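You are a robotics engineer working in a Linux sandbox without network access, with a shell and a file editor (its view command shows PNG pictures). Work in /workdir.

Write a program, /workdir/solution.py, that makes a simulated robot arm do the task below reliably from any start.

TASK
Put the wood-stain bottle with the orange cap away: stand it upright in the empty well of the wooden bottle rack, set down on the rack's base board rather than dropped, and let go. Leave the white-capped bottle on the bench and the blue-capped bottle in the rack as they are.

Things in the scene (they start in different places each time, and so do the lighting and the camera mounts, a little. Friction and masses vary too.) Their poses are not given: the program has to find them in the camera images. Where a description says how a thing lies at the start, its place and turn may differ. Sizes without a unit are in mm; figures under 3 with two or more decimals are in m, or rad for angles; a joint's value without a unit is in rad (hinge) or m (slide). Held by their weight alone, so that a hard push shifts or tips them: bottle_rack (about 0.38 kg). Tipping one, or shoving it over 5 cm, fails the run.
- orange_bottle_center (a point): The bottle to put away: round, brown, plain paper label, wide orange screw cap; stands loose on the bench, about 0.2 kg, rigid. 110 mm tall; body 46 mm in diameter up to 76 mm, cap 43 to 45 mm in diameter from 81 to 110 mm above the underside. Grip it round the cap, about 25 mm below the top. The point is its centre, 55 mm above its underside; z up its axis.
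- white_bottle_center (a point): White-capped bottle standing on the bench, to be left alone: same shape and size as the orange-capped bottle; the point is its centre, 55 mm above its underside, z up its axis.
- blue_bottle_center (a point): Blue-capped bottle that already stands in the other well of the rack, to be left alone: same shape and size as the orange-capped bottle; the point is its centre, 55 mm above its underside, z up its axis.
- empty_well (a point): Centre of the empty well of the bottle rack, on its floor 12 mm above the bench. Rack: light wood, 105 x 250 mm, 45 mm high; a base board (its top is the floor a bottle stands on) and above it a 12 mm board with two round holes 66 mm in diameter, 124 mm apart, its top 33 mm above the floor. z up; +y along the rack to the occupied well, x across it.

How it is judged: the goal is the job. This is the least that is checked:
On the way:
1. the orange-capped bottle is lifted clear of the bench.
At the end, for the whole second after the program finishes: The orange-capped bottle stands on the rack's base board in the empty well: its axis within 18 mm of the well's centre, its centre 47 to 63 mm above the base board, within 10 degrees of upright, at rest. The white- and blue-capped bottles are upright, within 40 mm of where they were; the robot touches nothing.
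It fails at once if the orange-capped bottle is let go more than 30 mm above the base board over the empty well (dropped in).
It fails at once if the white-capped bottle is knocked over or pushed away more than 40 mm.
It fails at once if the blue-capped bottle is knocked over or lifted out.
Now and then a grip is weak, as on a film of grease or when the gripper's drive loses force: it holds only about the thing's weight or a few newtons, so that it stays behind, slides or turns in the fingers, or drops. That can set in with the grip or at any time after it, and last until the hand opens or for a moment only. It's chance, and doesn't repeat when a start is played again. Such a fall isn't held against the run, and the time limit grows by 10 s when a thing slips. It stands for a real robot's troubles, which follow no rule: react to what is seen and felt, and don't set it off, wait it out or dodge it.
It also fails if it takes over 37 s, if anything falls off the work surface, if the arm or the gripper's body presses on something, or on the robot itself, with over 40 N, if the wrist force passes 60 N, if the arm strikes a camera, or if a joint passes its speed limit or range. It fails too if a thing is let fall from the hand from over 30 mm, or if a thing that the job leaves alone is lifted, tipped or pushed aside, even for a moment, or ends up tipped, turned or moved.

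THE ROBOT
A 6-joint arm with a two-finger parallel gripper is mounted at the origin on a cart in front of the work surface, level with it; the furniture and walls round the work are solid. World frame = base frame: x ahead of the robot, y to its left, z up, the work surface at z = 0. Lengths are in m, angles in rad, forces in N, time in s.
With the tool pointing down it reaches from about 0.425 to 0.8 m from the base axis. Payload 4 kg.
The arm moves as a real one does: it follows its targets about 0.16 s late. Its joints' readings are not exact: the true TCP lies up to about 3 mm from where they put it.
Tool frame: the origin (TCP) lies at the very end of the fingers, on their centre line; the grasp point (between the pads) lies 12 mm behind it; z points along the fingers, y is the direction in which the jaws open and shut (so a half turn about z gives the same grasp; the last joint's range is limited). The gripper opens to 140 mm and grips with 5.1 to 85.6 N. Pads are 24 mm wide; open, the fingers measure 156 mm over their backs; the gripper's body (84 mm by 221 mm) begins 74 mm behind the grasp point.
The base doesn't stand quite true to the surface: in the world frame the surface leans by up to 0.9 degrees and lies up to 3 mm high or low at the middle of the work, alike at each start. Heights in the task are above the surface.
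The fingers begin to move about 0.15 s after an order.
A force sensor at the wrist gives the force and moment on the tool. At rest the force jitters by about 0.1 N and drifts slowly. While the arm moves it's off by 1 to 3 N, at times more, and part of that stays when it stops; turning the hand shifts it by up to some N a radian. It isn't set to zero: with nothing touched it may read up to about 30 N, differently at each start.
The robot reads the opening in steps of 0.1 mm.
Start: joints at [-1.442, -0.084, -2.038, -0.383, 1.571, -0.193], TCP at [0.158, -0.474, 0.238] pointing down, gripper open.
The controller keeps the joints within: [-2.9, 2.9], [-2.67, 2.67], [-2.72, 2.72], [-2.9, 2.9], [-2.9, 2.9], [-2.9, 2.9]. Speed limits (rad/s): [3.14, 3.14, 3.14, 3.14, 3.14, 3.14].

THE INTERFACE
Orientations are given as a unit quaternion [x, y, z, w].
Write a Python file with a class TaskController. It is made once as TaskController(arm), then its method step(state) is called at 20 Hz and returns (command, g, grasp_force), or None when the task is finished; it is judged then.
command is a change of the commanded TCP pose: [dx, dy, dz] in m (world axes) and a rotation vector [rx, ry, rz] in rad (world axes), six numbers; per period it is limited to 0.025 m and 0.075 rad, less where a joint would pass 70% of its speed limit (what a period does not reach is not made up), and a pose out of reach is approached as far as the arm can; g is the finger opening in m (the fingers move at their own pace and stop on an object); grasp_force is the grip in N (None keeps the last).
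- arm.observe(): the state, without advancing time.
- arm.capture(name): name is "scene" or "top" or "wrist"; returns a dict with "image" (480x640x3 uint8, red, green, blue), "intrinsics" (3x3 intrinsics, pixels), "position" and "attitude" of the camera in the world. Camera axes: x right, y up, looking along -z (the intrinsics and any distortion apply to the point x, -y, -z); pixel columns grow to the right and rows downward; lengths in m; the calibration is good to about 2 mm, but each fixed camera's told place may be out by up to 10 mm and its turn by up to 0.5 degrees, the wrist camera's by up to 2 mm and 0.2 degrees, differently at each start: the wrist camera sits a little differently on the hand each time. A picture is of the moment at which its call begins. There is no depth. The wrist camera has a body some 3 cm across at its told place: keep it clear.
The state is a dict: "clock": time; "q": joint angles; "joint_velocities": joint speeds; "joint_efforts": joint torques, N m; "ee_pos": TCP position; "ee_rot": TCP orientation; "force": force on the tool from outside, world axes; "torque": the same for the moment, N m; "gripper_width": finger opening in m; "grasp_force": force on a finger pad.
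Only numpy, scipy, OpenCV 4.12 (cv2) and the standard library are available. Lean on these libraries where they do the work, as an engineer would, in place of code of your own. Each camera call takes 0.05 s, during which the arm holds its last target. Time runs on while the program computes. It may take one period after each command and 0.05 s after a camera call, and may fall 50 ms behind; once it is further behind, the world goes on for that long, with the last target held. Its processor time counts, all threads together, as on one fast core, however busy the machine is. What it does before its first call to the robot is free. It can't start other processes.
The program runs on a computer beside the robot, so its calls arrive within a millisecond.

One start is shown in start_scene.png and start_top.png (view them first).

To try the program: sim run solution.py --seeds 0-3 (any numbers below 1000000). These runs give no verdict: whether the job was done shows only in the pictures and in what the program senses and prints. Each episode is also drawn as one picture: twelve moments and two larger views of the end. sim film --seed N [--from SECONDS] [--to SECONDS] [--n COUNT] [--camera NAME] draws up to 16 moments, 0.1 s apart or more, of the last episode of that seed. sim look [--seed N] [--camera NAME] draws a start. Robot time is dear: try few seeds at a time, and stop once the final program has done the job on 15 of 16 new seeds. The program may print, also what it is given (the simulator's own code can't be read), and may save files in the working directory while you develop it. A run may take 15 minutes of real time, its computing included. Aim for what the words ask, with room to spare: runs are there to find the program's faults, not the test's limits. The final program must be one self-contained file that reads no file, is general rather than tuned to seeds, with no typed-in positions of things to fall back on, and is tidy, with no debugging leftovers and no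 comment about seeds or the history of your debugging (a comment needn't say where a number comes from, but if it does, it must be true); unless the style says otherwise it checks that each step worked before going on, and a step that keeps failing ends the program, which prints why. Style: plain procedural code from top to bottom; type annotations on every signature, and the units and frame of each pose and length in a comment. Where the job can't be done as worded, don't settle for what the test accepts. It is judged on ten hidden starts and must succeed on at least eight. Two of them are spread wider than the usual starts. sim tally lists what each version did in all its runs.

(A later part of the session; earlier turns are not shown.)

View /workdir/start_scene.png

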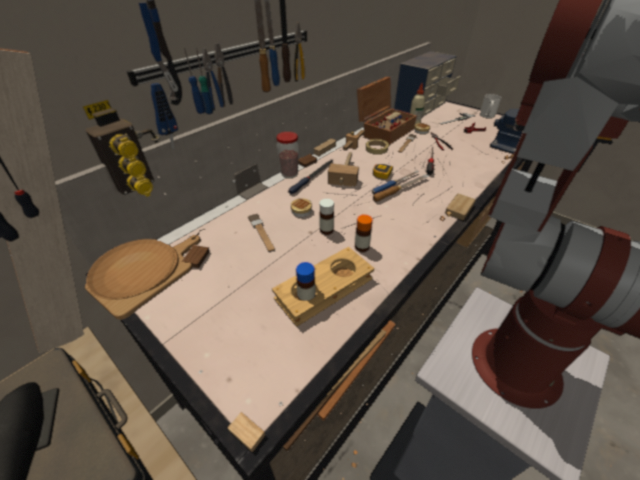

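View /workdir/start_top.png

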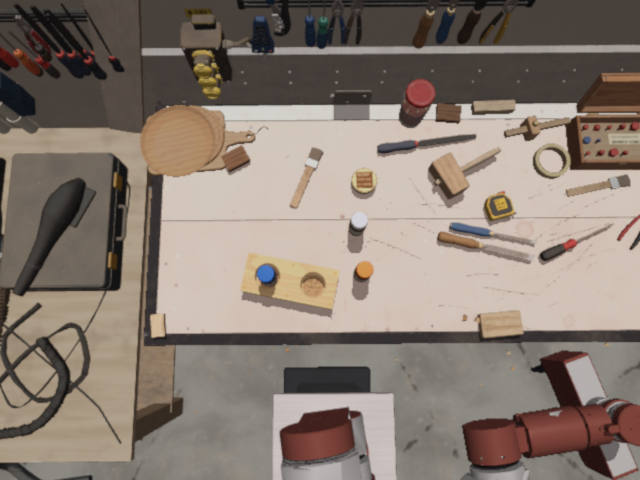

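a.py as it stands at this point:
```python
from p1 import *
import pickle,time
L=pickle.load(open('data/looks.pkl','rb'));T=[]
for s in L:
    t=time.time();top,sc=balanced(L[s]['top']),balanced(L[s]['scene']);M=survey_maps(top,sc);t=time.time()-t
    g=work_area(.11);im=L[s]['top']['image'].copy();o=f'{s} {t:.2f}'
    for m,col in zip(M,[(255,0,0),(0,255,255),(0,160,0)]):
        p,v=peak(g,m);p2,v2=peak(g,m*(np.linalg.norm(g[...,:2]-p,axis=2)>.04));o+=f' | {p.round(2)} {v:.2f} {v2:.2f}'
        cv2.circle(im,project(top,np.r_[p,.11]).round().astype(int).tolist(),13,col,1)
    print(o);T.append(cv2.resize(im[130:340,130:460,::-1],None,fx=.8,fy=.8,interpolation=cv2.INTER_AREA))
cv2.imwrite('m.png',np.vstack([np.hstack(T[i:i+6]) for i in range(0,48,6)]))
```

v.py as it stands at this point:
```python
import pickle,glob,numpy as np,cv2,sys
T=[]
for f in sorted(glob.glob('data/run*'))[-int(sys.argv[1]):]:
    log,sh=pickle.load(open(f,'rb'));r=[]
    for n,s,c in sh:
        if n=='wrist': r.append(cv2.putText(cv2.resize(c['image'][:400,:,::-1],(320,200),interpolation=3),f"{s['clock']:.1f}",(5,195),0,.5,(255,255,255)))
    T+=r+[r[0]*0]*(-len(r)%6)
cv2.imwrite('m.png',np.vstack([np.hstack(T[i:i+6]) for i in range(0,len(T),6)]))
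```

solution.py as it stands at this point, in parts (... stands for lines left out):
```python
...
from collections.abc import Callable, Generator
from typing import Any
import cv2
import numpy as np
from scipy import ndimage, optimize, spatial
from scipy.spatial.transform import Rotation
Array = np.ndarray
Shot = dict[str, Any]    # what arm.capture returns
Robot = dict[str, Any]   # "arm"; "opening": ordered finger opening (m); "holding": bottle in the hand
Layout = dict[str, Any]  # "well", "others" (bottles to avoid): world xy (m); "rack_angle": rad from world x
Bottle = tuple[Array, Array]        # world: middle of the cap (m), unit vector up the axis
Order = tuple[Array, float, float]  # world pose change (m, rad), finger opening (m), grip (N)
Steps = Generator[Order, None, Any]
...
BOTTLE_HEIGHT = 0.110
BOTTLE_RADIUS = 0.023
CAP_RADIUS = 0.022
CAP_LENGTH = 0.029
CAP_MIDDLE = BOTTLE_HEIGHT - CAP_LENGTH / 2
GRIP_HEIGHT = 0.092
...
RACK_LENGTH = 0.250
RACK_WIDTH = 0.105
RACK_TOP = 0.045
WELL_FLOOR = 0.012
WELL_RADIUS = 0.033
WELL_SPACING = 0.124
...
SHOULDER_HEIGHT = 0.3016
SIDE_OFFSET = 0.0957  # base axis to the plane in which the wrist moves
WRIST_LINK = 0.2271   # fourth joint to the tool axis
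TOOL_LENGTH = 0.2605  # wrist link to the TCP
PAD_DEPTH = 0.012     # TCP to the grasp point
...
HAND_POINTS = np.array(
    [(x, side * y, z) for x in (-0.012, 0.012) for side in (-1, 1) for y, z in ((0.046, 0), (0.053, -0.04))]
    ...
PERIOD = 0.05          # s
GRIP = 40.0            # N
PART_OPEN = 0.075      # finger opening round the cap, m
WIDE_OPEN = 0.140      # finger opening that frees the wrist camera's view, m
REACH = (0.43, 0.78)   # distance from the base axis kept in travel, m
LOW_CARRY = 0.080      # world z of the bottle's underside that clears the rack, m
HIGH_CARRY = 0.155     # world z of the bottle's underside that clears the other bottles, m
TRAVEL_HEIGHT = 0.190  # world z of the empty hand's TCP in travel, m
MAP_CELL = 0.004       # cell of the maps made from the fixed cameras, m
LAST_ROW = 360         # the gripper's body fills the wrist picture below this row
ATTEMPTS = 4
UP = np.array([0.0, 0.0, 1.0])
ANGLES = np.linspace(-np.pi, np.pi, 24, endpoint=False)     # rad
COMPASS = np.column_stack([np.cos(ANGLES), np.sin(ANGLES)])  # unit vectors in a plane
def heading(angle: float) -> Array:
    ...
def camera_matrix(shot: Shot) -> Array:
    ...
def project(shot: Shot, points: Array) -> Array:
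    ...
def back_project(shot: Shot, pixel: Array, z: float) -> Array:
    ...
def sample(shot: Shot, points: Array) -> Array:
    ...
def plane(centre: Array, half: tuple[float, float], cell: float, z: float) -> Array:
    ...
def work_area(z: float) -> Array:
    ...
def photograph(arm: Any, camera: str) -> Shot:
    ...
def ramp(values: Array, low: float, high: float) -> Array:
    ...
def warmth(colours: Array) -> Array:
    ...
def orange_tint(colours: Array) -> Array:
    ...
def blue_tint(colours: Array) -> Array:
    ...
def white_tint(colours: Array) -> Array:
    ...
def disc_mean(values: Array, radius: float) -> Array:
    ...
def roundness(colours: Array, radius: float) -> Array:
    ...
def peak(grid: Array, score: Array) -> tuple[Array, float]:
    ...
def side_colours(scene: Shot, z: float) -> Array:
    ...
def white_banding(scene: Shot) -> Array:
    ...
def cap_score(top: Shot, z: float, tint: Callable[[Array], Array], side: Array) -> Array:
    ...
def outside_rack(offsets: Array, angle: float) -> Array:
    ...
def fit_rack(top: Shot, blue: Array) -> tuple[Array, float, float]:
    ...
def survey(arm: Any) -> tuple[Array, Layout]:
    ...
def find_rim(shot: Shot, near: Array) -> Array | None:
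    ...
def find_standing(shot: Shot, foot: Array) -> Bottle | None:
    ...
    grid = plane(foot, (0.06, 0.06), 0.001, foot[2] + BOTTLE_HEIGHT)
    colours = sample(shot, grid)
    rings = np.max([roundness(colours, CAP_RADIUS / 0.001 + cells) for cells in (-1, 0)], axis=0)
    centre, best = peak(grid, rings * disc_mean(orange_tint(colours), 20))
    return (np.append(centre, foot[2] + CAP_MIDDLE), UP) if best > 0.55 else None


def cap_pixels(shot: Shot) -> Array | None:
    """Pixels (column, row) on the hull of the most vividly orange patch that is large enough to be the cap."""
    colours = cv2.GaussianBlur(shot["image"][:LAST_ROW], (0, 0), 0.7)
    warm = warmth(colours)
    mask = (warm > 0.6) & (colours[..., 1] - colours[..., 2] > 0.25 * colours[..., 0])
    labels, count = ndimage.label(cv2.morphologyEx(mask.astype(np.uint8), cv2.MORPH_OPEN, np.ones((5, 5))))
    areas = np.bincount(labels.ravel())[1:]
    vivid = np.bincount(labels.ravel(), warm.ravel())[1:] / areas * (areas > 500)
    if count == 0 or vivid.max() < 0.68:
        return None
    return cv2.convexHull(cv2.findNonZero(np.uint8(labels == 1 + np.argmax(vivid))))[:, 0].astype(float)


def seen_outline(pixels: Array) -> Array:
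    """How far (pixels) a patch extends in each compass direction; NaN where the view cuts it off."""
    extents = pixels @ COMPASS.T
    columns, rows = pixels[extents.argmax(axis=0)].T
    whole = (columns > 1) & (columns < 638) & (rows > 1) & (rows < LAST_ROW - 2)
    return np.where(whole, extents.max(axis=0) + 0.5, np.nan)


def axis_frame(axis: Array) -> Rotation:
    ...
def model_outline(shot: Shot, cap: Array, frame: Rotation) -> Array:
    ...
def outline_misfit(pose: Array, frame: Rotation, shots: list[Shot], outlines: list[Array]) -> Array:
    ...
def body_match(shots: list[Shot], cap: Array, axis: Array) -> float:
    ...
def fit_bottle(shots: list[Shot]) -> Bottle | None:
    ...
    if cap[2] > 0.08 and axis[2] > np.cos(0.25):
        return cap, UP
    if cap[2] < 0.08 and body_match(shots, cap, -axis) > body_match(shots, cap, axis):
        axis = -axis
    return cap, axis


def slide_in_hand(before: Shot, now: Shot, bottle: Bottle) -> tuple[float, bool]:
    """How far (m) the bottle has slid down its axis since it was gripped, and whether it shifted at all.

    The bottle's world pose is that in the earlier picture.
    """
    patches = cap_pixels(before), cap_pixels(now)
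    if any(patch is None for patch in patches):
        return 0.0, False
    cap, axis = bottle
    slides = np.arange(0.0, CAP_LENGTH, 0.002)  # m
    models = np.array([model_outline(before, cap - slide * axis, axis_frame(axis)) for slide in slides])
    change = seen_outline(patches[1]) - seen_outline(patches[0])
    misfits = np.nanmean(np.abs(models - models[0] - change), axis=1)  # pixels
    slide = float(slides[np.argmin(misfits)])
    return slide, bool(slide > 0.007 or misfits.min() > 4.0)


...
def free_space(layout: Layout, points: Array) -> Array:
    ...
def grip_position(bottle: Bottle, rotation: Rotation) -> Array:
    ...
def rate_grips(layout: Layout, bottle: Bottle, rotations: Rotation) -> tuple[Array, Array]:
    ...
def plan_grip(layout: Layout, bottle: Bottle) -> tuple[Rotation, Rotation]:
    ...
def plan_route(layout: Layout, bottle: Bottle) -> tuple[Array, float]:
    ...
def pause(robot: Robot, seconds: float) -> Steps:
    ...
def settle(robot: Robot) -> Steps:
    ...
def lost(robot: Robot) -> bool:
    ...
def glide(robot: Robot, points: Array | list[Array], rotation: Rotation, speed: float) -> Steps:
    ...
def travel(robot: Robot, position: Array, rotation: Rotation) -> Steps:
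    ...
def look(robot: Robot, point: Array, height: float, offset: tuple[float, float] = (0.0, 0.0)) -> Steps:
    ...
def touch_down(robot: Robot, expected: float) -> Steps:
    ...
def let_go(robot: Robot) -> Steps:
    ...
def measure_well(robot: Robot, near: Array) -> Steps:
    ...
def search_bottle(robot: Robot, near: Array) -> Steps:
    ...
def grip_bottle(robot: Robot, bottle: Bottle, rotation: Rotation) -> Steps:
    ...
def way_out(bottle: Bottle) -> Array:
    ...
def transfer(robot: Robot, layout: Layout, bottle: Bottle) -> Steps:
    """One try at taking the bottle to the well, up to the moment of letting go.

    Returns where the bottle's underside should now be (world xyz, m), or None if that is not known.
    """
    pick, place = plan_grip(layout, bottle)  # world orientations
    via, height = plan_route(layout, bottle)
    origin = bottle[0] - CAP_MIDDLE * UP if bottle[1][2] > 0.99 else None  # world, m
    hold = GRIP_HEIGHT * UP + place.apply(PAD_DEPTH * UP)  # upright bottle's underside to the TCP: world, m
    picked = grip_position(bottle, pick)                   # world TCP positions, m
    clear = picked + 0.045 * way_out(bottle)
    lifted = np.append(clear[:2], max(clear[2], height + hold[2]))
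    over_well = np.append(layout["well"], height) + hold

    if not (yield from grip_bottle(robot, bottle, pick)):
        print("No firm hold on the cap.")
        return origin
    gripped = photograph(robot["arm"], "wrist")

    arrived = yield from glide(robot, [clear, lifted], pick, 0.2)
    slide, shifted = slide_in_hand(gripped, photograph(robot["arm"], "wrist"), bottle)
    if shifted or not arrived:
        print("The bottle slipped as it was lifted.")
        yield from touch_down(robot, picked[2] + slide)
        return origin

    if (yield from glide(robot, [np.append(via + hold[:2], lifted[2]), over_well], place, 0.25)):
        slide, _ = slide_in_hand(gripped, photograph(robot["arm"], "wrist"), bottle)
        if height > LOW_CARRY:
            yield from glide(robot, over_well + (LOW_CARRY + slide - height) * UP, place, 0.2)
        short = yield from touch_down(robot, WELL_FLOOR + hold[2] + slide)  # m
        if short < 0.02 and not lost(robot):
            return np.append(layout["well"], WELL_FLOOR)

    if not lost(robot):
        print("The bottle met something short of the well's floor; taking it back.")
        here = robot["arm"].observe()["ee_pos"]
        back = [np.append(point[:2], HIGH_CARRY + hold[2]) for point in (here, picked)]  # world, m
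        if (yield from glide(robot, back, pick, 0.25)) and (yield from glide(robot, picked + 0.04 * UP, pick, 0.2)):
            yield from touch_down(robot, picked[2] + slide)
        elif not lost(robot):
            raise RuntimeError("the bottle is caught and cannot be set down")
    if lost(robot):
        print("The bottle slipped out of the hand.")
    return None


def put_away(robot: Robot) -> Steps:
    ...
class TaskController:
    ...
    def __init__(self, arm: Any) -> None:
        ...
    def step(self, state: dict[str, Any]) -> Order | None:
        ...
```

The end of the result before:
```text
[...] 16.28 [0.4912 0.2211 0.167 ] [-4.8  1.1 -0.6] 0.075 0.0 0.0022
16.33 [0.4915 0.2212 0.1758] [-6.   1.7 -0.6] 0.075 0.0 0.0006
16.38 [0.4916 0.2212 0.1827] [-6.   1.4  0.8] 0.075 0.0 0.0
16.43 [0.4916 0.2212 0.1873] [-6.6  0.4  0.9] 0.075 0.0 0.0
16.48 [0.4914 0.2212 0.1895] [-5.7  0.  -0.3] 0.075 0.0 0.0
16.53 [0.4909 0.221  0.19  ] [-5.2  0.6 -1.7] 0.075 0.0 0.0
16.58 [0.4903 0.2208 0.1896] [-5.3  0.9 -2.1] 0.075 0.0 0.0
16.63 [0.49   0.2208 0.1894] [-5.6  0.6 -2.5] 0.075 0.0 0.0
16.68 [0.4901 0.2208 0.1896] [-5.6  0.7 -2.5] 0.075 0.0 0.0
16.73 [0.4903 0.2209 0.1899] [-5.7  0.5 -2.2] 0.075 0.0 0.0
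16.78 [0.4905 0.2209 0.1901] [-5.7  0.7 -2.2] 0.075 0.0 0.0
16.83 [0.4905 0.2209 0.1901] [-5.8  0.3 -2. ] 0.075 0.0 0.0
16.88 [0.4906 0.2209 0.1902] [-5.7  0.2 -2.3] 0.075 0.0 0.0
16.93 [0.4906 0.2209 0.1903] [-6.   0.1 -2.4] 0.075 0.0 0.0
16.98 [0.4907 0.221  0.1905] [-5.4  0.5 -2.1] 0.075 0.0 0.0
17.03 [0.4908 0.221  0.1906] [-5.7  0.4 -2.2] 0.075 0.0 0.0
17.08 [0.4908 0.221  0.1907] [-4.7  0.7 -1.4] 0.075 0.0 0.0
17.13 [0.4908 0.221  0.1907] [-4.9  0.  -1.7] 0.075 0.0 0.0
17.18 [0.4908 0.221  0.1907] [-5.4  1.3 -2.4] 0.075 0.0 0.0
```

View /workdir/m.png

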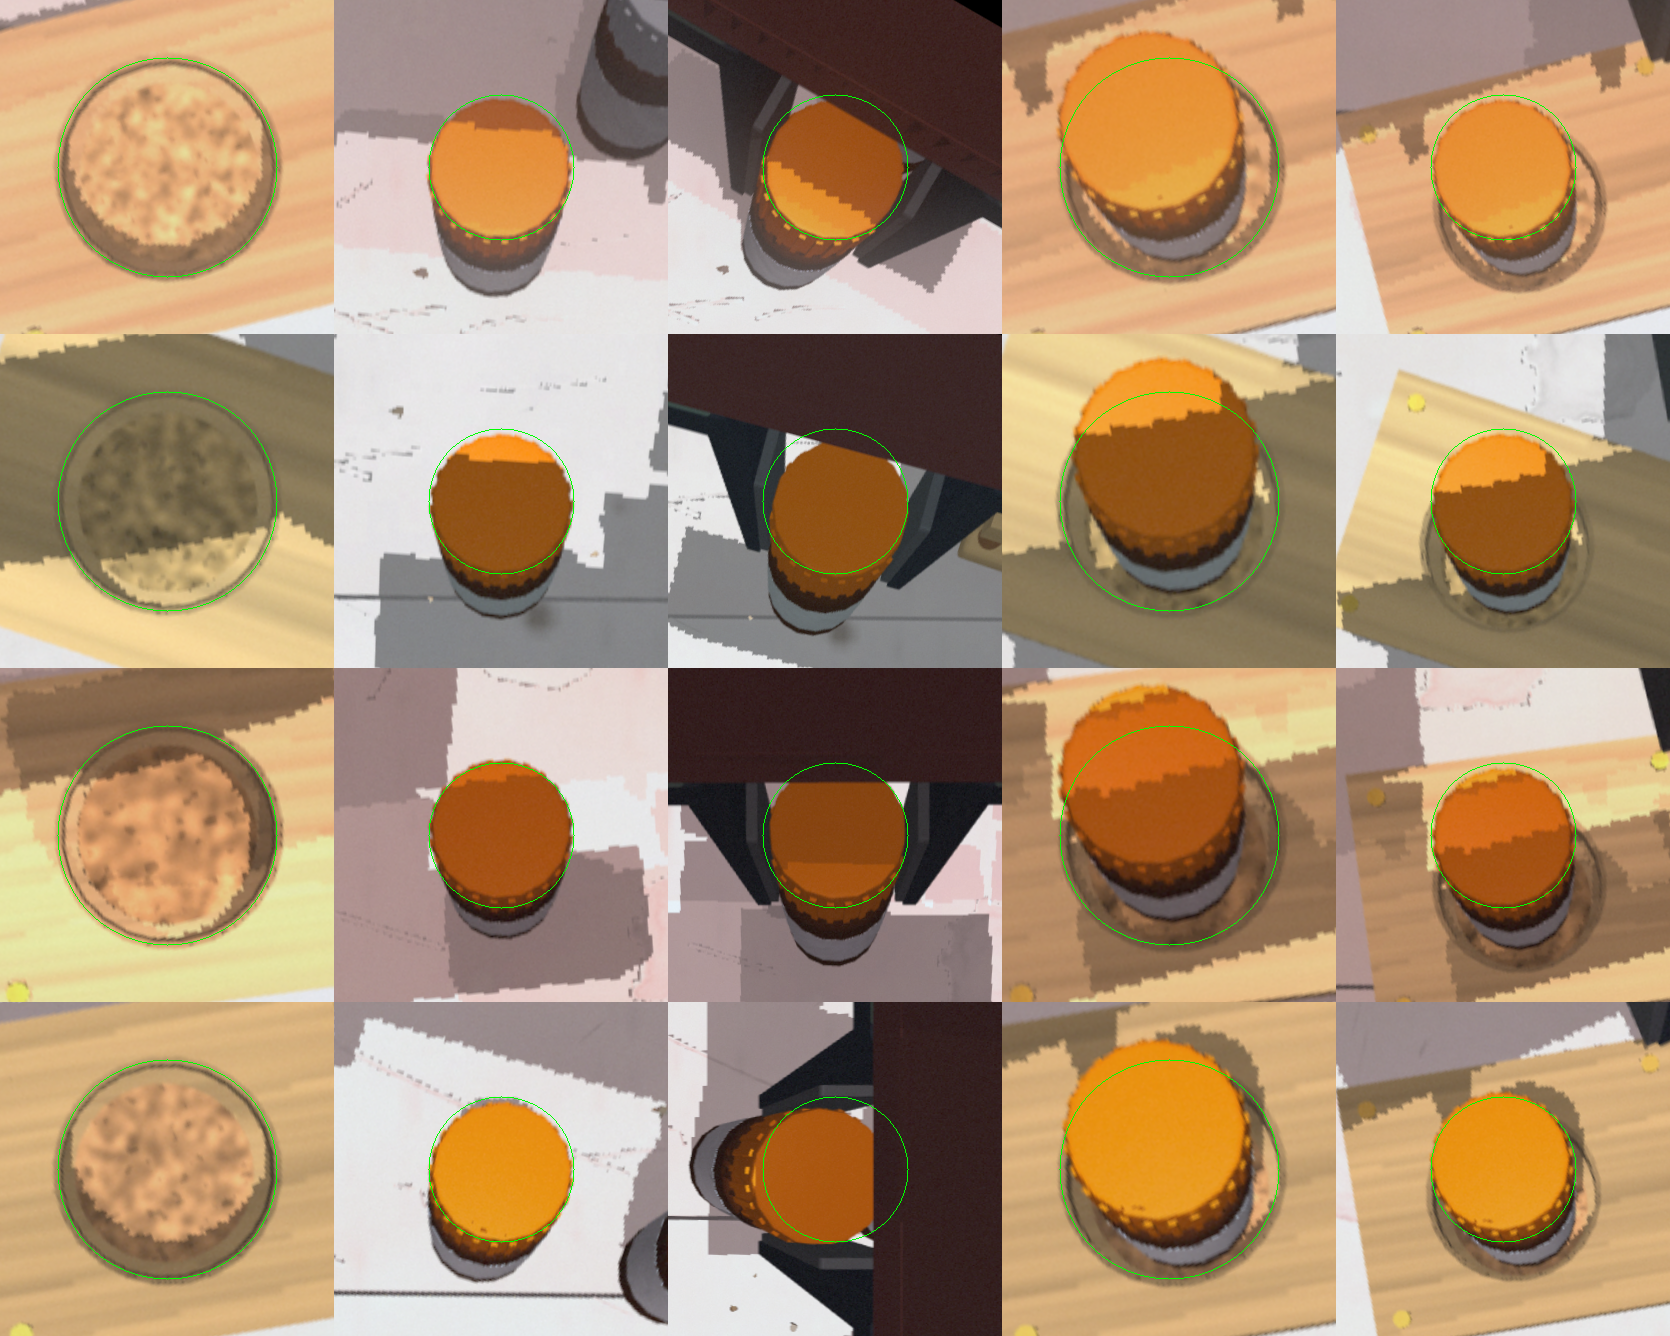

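```bash
cd /workdir; cat > d.py <<'E'
from solution import *
import pickle,glob,time
np.set_printoptions(precision=1,suppress=True)
class A:
    def __init__(s,d): s.d=d
    def capture(s,n): return s.d[n]
def ref(s,c,fz=False):
    o=seen_outline(cap_pixels(s));f=optimize.least_squares(lambda x:np.r_[outline_misfit(np.r_[x,0,0],axis_frame(UP),[s],[o]),fz*1e5*(x[2]-c[2])],c,loss='soft_l1',x_scale=.01);return f.x,round(abs(f.fun).mean(),2)
for f in sorted(glob.glob('data/run*')):
    log,sh=pickle.load(open(f,'rb'));W=[photograph(A({n:c}),n) for n,s,c in sh if n=='wrist'];S=[s for n,s,c in sh if n=='wrist']
    g=2 if len(W)==6 else 4
    o,l=survey(A({n:c for n,s,c in sh[:2]}));w=find_rim(W[0],l['well']);b=find_standing(W[1],np.r_[o,0]);e=find_standing(W[-1],np.r_[w,.012])
    B,r1=ref(W[1],b[0]);G,r2=ref(W[g],b[0]);G2,r4=ref(W[g],B,True);E,r3=ref(W[-1],e[0]);R=Rotation.from_quat(S[g]['ee_rot']).inv()
    print('look',(B-b[0])*1e3,r1,'hand',R.apply(G-S[g]['ee_pos'])*1e3,r2,R.apply(G2-S[g]['ee_pos'])*1e3,r4,'end',(E-np.r_[w,.1075])*1e3,r3)
E
python3 d.py
```

```text
look [ 0.9 -0.8 -1. ] 0.34 hand [ -3.1  -0.4 -14.4] 0.84 [ -2.9  -0.4 -15.1] 0.83 end [ 0.   1.3 -4.7] 0.34
look [ 0.  -0.1 -6.6] 0.41 hand [-4.1 -0.8 -8.5] 0.58 [-3.9 -0.8 -9.2] 0.61 end [-0.9  1.3 -4.9] 0.35
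look [-14.   -0.2 -37.1] 2.17 hand [-12.2  -0.    2.3] 2.68 [-19.6  -1.3  21.7] 4.22 end [  0.5  -0.8 -14.7] 0.83
look [ -1.7   0.1 -10.4] 0.45 hand [-1.8 -2.3 -6. ] 0.54 [-2.1 -2.3 -5.2] 0.57 end [ 1.7  1.6 -8.5] 0.45
look [-4.  -0.3 -9.7] 0.38 hand [-5.2 -0.7 -6.9] 0.58 [-5.5 -0.7 -5.8] 0.62 end [ -0.9  -0.9 -10.8] 0.41
look [-0.7  0.5 -7.6] 0.39 hand [ 2.  -2.3 -8.5] 0.56 [ 1.8 -2.3 -7.7] 0.63 end [ 4.8  2.9 -4.7] 0.49
```

```bash
cd /workdir; cat > e.py <<'E'
from solution import *
import pickle,glob
class A:
    def __init__(s,d): s.d=d
    def capture(s,n): return s.d[n]
T=[]
for f in sorted(glob.glob('data/run*'))[:6]:
    log,sh=pickle.load(open(f,'rb'));W=[photograph(A({n:c}),n) for n,s,c in sh if n=='wrist'];r=[]
    for s in (W[1],W[-2],W[-1]):
        c=cv2.GaussianBlur(s['image'],(0,0),.7);im=np.clip(c*230,0,255).astype('u1')[...,::-1].copy();cv2.polylines(im,[cap_pixels(s).astype('i4')],True,(0,255,0))
        cm=lambda x:cv2.applyColorMap(np.clip(x*255,0,255).astype('u1'),2)
        r+=[x[170:380,230:400] for x in(im,cm(warmth(c)),cm((c[...,1]-c[...,2])/(c[...,1]+1e-3)))]
    T.append(np.hstack(r))
cv2.imwrite('m.png',cv2.resize(np.vstack(T),None,fx=1.25,fy=1.25))
E
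python3 e.py
```

View /workdir/m.png

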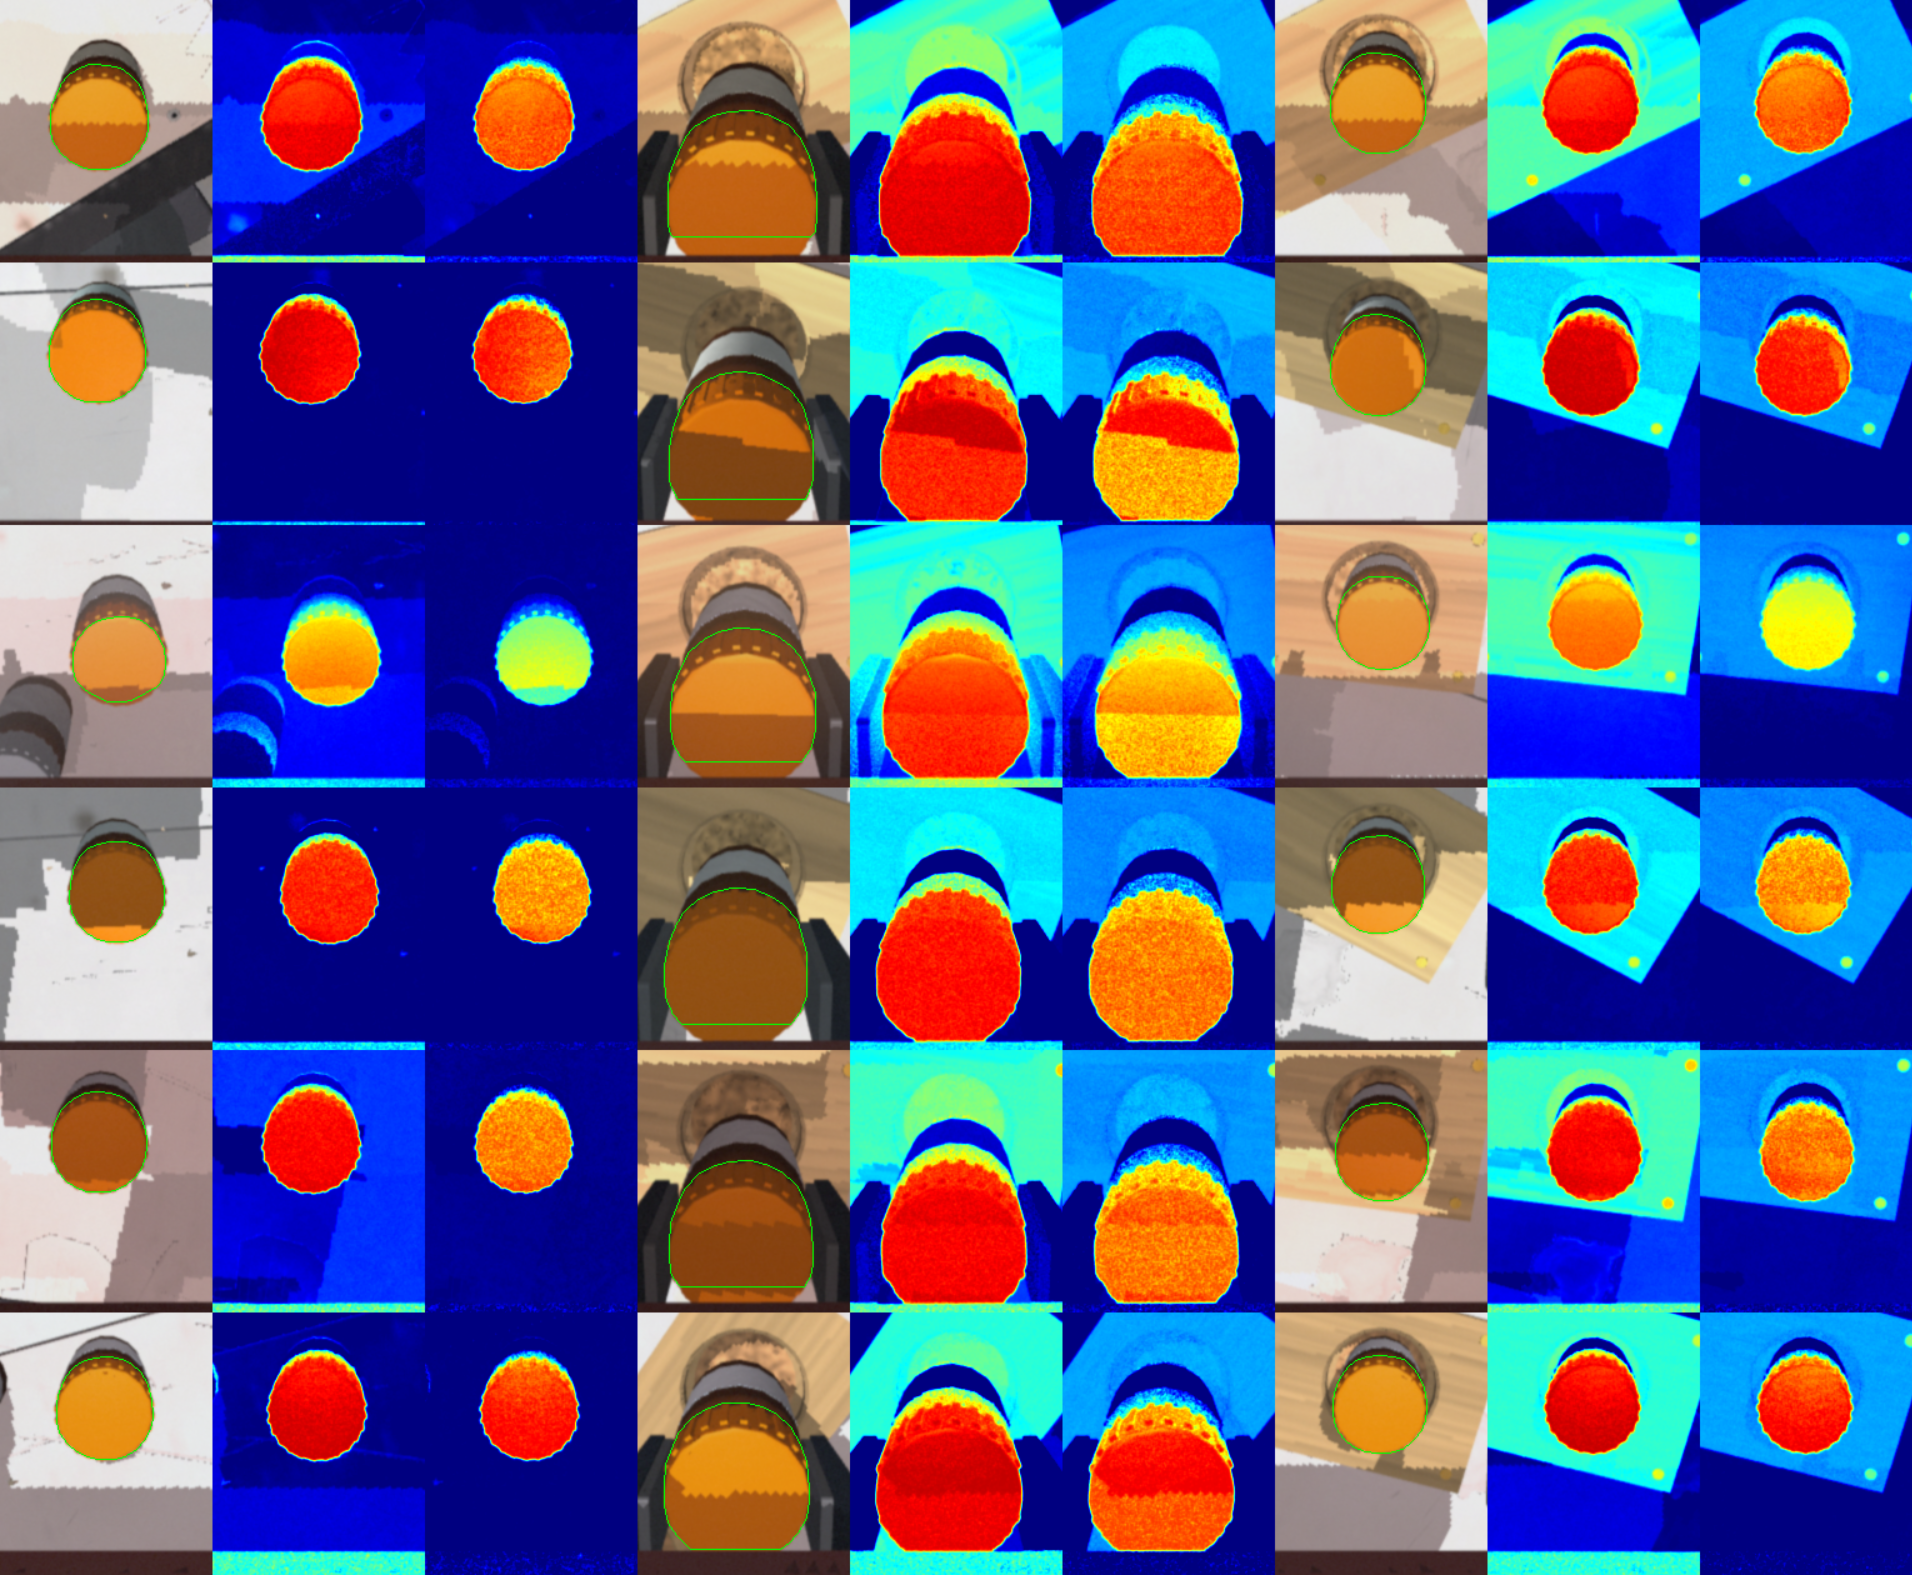

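```bash
cd /workdir; for s in $(seq 7 30); do f=$(sim look --seed $s --camera wrist | cut -d' ' -f2); cp $f looks/wrist_$s.png; done; python3 - <<'E'
import pickle,glob,cv2,numpy as np
def d(i):
    b=cv2.blur(i,(5,5));return np.percentile(b[:360].reshape(-1,3),.5,axis=0).astype(int).tolist(),b[420,320].tolist()
for f in sorted(glob.glob('data/run*')):
    log,sh=pickle.load(open(f,'rb'));W=[c['image'] for n,s,c in sh if n=='wrist'];print([d(W[i]) for i in(0,1,-2,-1)])
I=[cv2.imread(f'looks/wrist_{s}.png') for s in range(7,31)]
for s,i in enumerate(I):print(s+7,d(i[...,::-1].copy()))
I=[cv2.resize(i,(320,240)) for i in I]
cv2.imwrite('m.png',np.vstack([np.hstack(I[i:i+6]) for i in range(0,24,6)]))
E
```

View /workdir/m.png

```text
[([15, 16, 16], [40, 23, 20]), ([17, 17, 15], [44, 26, 21]), ([17, 18, 13], [46, 27, 23]), ([17, 17, 14], [43, 25, 22])]
[([25, 25, 26], [53, 32, 27]), ([20, 20, 13], [52, 30, 24]), ([26, 29, 12], [71, 41, 34]), ([25, 26, 12], [65, 37, 31])]
[([24, 24, 24], [49, 27, 24]), ([22, 23, 22], [46, 27, 22]), ([33, 32, 19], [55, 31, 25]), ([37, 36, 33], [53, 32, 27])]
[([22, 22, 12], [50, 28, 24]), ([23, 22, 14], [50, 27, 23]), ([23, 27, 14], [58, 33, 29]), ([24, 25, 15], [54, 30, 25])]
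[([16, 17, 14], [38, 21, 18]), ([16, 16, 13], [36, 21, 19]), ([19, 20, 13], [45, 26, 23]), ([18, 19, 14], [41, 23, 20])]
[([18, 18, 19], [53, 29, 24]), ([17, 17, 12], [51, 27, 23]), ([19, 19, 11], [52, 28, 24]), ([19, 20, 13], [56, 30, 26])]
7 ([23, 23, 24], [47, 27, 25])
8 ([24, 23, 23], [57, 32, 27])
9 ([30, 30, 31], [54, 32, 28])
10 ([32, 32, 33], [76, 43, 35])
11 ([29, 28, 29], [63, 36, 33])
12 ([24, 24, 25], [55, 33, 28])
13 ([36, 36, 36], [62, 38, 33])
14 ([31, 31, 33], [67, 39, 34])
15 ([32, 32, 33], [60, 36, 31])
16 ([30, 30, 29], [59, 36, 31])
17 ([27, 27, 26], [61, 34, 29])
18 ([30, 31, 32], [61, 36, 32])
19 ([26, 27, 28], [57, 34, 30])
20 ([46, 45, 44], [106, 60, 52])
21 ([23, 23, 23], [67, 38, 32])
22 ([23, 23, 24], [55, 32, 27])
23 ([29, 29, 30], [60, 36, 31])
24 ([21, 21, 21], [54, 32, 28])
25 ([28, 27, 27], [73, 41, 36])
26 ([25, 26, 27], [58, 34, 31])
27 ([25, 25, 26], [70, 40, 35])
28 ([24, 25, 26], [65, 38, 34])
29 ([29, 29, 30], [63, 36, 31])
30 ([27, 28, 29], [94, 53, 47])
```

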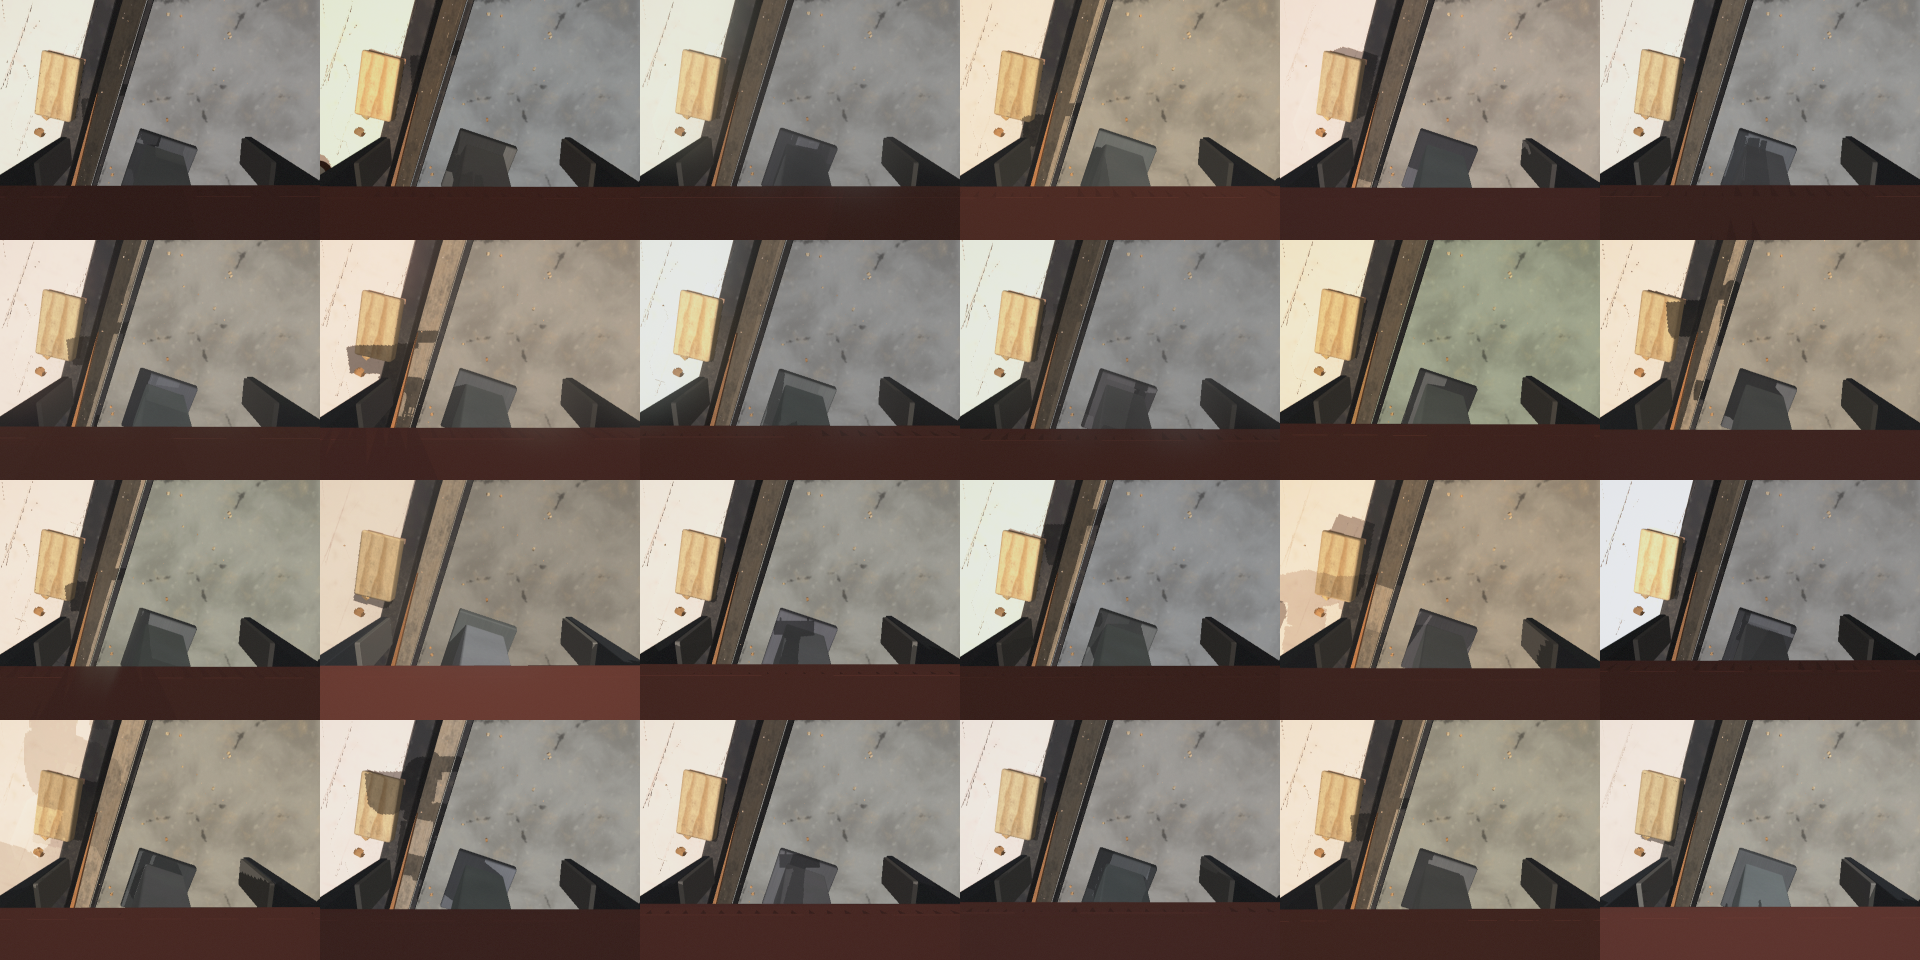

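```bash
cd /workdir; python3 - <<'E'
s=open('solution.py').read()
a=s.index('def cap_pixels');b=s.index('def seen_outline')
s=s[:a]+'''def vividness(colours: Array) -> Array:
    """Purity of orange: about 0.75 for the cap, less for wood and brown glass, 0 for other hues."""
    red, green, blue = np.moveaxis(colours, -1, 0)
    return (green - blue) / (np.abs(green) + 0.01) * (green < 0.8 * red) * (red > 0.15)


def patches_of(mask: Array) -> list[Array]:
    """Contours (pixels) of the patches of a mask that are large enough to be the cap."""
    solid = cv2.morphologyEx(mask.astype(np.uint8), cv2.MORPH_OPEN, np.ones((5, 5)))
    contours = cv2.findContours(solid, cv2.RETR_EXTERNAL, cv2.CHAIN_APPROX_SIMPLE)[0]
    return [contour for contour in contours if cv2.contourArea(contour) > 500]


def cap_pixels(shot: Shot) -> Array | None:
    """Pixels (column, row) on the hull of the orange cap, if a compact, vivid patch is in view."""
    colours = cv2.GaussianBlur(shot["image"][:LAST_ROW], (0, 0), 0.8)
    vivid = vividness(colours)
    best, cap = 0.42, None
    for contour in patches_of(vivid > 0.45):
        inside = cv2.fillPoly(np.zeros(vivid.shape, np.uint8), [contour], 1) > 0
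        compactness = inside.sum() / (np.pi * cv2.minEnclosingCircle(contour)[1] ** 2)
        score = vivid[inside].mean() * ramp(compactness, 0.15, 0.45)
        if score > best:
            best, cap = score, inside
    if cap is None:
        return None
    haze = max(np.percentile(colours[cap][:, 2], 10) - 0.05, 0.0)  # the cap itself reflects hardly any blue
    middle = np.argwhere(cap).mean(axis=0)[::-1].tolist()
    for contour in patches_of(vividness(colours - haze) > 0.48):
        if cv2.pointPolygonTest(contour, middle, False) > 0:
            return cv2.convexHull(contour)[:, 0].astype(float)
    return None


'''+s[b:]
s=s.replace("extents.max(axis=0) + 0.5, np.nan)","extents.max(axis=0) + 1.2, np.nan)  # the blurred border is not in the patch")
s=s.replace('''def slide_in_hand''','''def sideways_error(shot: Shot, bottle: Bottle, rotation: Rotation) -> float:
    """How far (m, tool y) the wrist camera misplaces things, from a cap that the fingers have centred.

    The bottle's pose and the hand's orientation are the world poses planned for the grip.
    """
    patch = cap_pixels(shot)
    if patch is None:
        return 0.0
    cap, axis = bottle
    shifts = np.linspace(-0.004, 0.004, 17)  # m
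    models = np.array([model_outline(shot, cap + rotation.apply([0, shift, 0]), axis_frame(axis)) for shift in shifts])
    misfits = np.nanmean((models - seen_outline(patch)) ** 2, axis=1)  # square pixels
    return float(shifts[np.argmin(misfits)])


def slide_in_hand''')
s=s.replace('''    over_well = np.append(layout["well"], height) + hold

''','''
''').replace('''    gripped = photograph(robot["arm"], "wrist")
''','''    gripped = photograph(robot["arm"], "wrist")
    left = heading(np.arctan2(layout["well"][1], layout["well"][0]) + np.pi / 2)  # tool y when the well was seen
    over_well = np.append(layout["well"], height) + hold - sideways_error(gripped, bottle, pick) * left  # world, m
''')
open('solution.py','w').write(s)
E
cat >> d.py <<'E'
    print('   side',sideways_error(W[g],b,R.inv()),slide_in_hand(W[g],W[g+1],b),slide_in_hand(W[g],W[g+2],b),cap_pixels(W[0]) is None)
E
python3 d.py
cat > inject.py <<'E'

# test only: MODE 'drop' opens the fingers DELAY s after the first grip; 'lay' lays the bottle down first
_TC0=TaskController
class TaskController:
    def __init__(s,arm): s.c=_TC0(arm); s.t=None
    def step(s,st):
        r=s.c.step(st)
        if r is None: return r
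        if s.t is None and st['grasp_force']>10: s.t=st['clock']
        if s.t is not None and DELAY<st['clock']-s.t<DELAY+LEN: return r[0],GAP,r[2]
        return r
_fb=fit_bottle
def fit_bottle(sh):
    r=_fb(sh);print('  fit',r);return r
_pg=plan_grip
def plan_grip(l,b):
    r=_pg(l,b);print('  plan',l['well'],[x.as_euler('ZYX',True).round() for x in r]);return r
_sl=slide_in_hand
def slide_in_hand(*a):
    r=_sl(*a);print('  slide',r);return r
_td=touch_down
def touch_down(*a):
    r=yield from _td(*a);print('  touch',round(r,4));return r
E
(cat solution.py; echo "DELAY=2.2;LEN=.3;GAP=.05"; cat inject.py logwrap.py) > t.py; sim run t.py --seeds 13-15; python3 v.py 3
```

View /workdir/m.png

```text
look [ 2.3 -1.8  3.6] 0.31 hand [ -1.8  -0.4 -16.2] 0.9 [ -0.8  -0.4 -19.7] 1.17 end [1.5 0.3 0.8] 0.31
   side -0.0005 (0.0, False) (0.0, False) True
look [ 0.8 -0.2 -3.3] 0.42 hand [-3.5 -0.8 -9.9] 0.55 [ -2.9  -0.8 -12.5] 0.64 end [-0.4  1.3 -2.5] 0.48
   side 0.0 (0.0, False) (0.0, False) True
look [ -5.7  -0.3 -14.9] 1.3 hand [-9.5 -0.  -4.2] 2.26 [-10.7  -0.2  -0.5] 2.34 end [6.4 1.5 3.6] 0.28
   side 0.0 (0.002, False) (0.028, True) True
look [-0.6  0.1 -6.5] 0.43 hand [-1.2 -2.3 -7.4] 0.54 [-0.7 -2.2 -9.1] 0.67 end [ 2.9  1.7 -4. ] 0.45
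   side -0.002 (0.0, False) (0.0, False) False
look [-2.6 -0.3 -4.8] 0.43 hand [-4.4 -0.6 -8.6] 0.59 [ -3.7  -0.6 -10.7] 0.74 end [ 0.5 -0.5 -5.8] 0.34
   side -0.001 (0.0, False) (0.0, False) True
look [ 0.5  0.2 -3.5] 0.3 hand [ 2.7 -2.3 -9.8] 0.58 [  3.3  -2.2 -11.8] 0.76 end [ 5.8  3.3 -0.5] 0.37
   side -0.0025 (0.0, False) (0.0, False) True
seed 13: ran (16.92 s, 0.22 s of it while the program computed)
  peaks (forces smoothed over 0.04 s; joint_speed as a share of its limit): {'wrist_N': 3.54, 'joint_speed': 0.35}
  printed:
      plan [0.5762 0.2997] [array([  0.,   0., 180.]), array([ 15.,   0., 180.])]
      slide (0.0, False)
      slide (0.028, True)
      touch 0.0423
    The bottle slipped out of the hand.
      fit (array([0.5663, 0.3616, 0.0647]), array([-0.1677,  0.9824,  0.0827]))
    Stopped: the bottle is where the hand cannot take it and stand it in the well.
    data/run_1799216672741218497.pkl
seed 14: ran (21.32 s, 0.17 s of it while the program computed)
  peaks (forces smoothed over 0.04 s; joint_speed as a share of its limit): {'wrist_N': 4.36, 'joint_speed': 0.35}
  printed:
      plan [0.5613 0.1971] [array([  0.,   0., 180.]), array([ 15.,   0., 180.])]
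      slide (0.0, False)
      slide (0.028, True)
      touch 0.0344
    The bottle slipped out of the hand.
      fit None
      fit None
    Stopped: the orange-capped bottle cannot be found.
    data/run_1799216672819843927.pkl
seed 15: stopped at 37.00 s: out of time (37.0 s, 0.45 s of it while the program computed)
  peaks (forces smoothed over 0.04 s; joint_speed as a share of its limit): {'wrist_N': 40.93, 'joint_speed': 0.39}
  printed:
      plan [0.5806 0.2597] [array([-15.,   0., 180.]), array([ 15.,   0., 180.])]
      slide (0.0, False)
    The bottle slipped out of the hand.
      fit (array([0.5704, 0.0426, 0.0132]), array([-0.1047, -0.9507,  0.2918]))
      plan [0.5816 0.2597] [array([-96.,  28., 180.]), array([-15., -45., 180.])]
      slide (0.014, True)
    The bottle slipped as it was lifted.
      touch -0.0136
      fit (array([0.5694, 0.0464, 0.0119]), array([-0.1357, -0.9875,  0.0799]))
      plan [0.5816 0.2597] [array([ 82., -30., 180.]), array([-60.,  55., 180.])]
seed 13 drawn, picture: /workdir/pics/film_11_13.png
seed 14 drawn, picture: /workdir/pics/film_11_14.png
seed 15 drawn, picture: /workdir/pics/film_11_15.png
3 run
```

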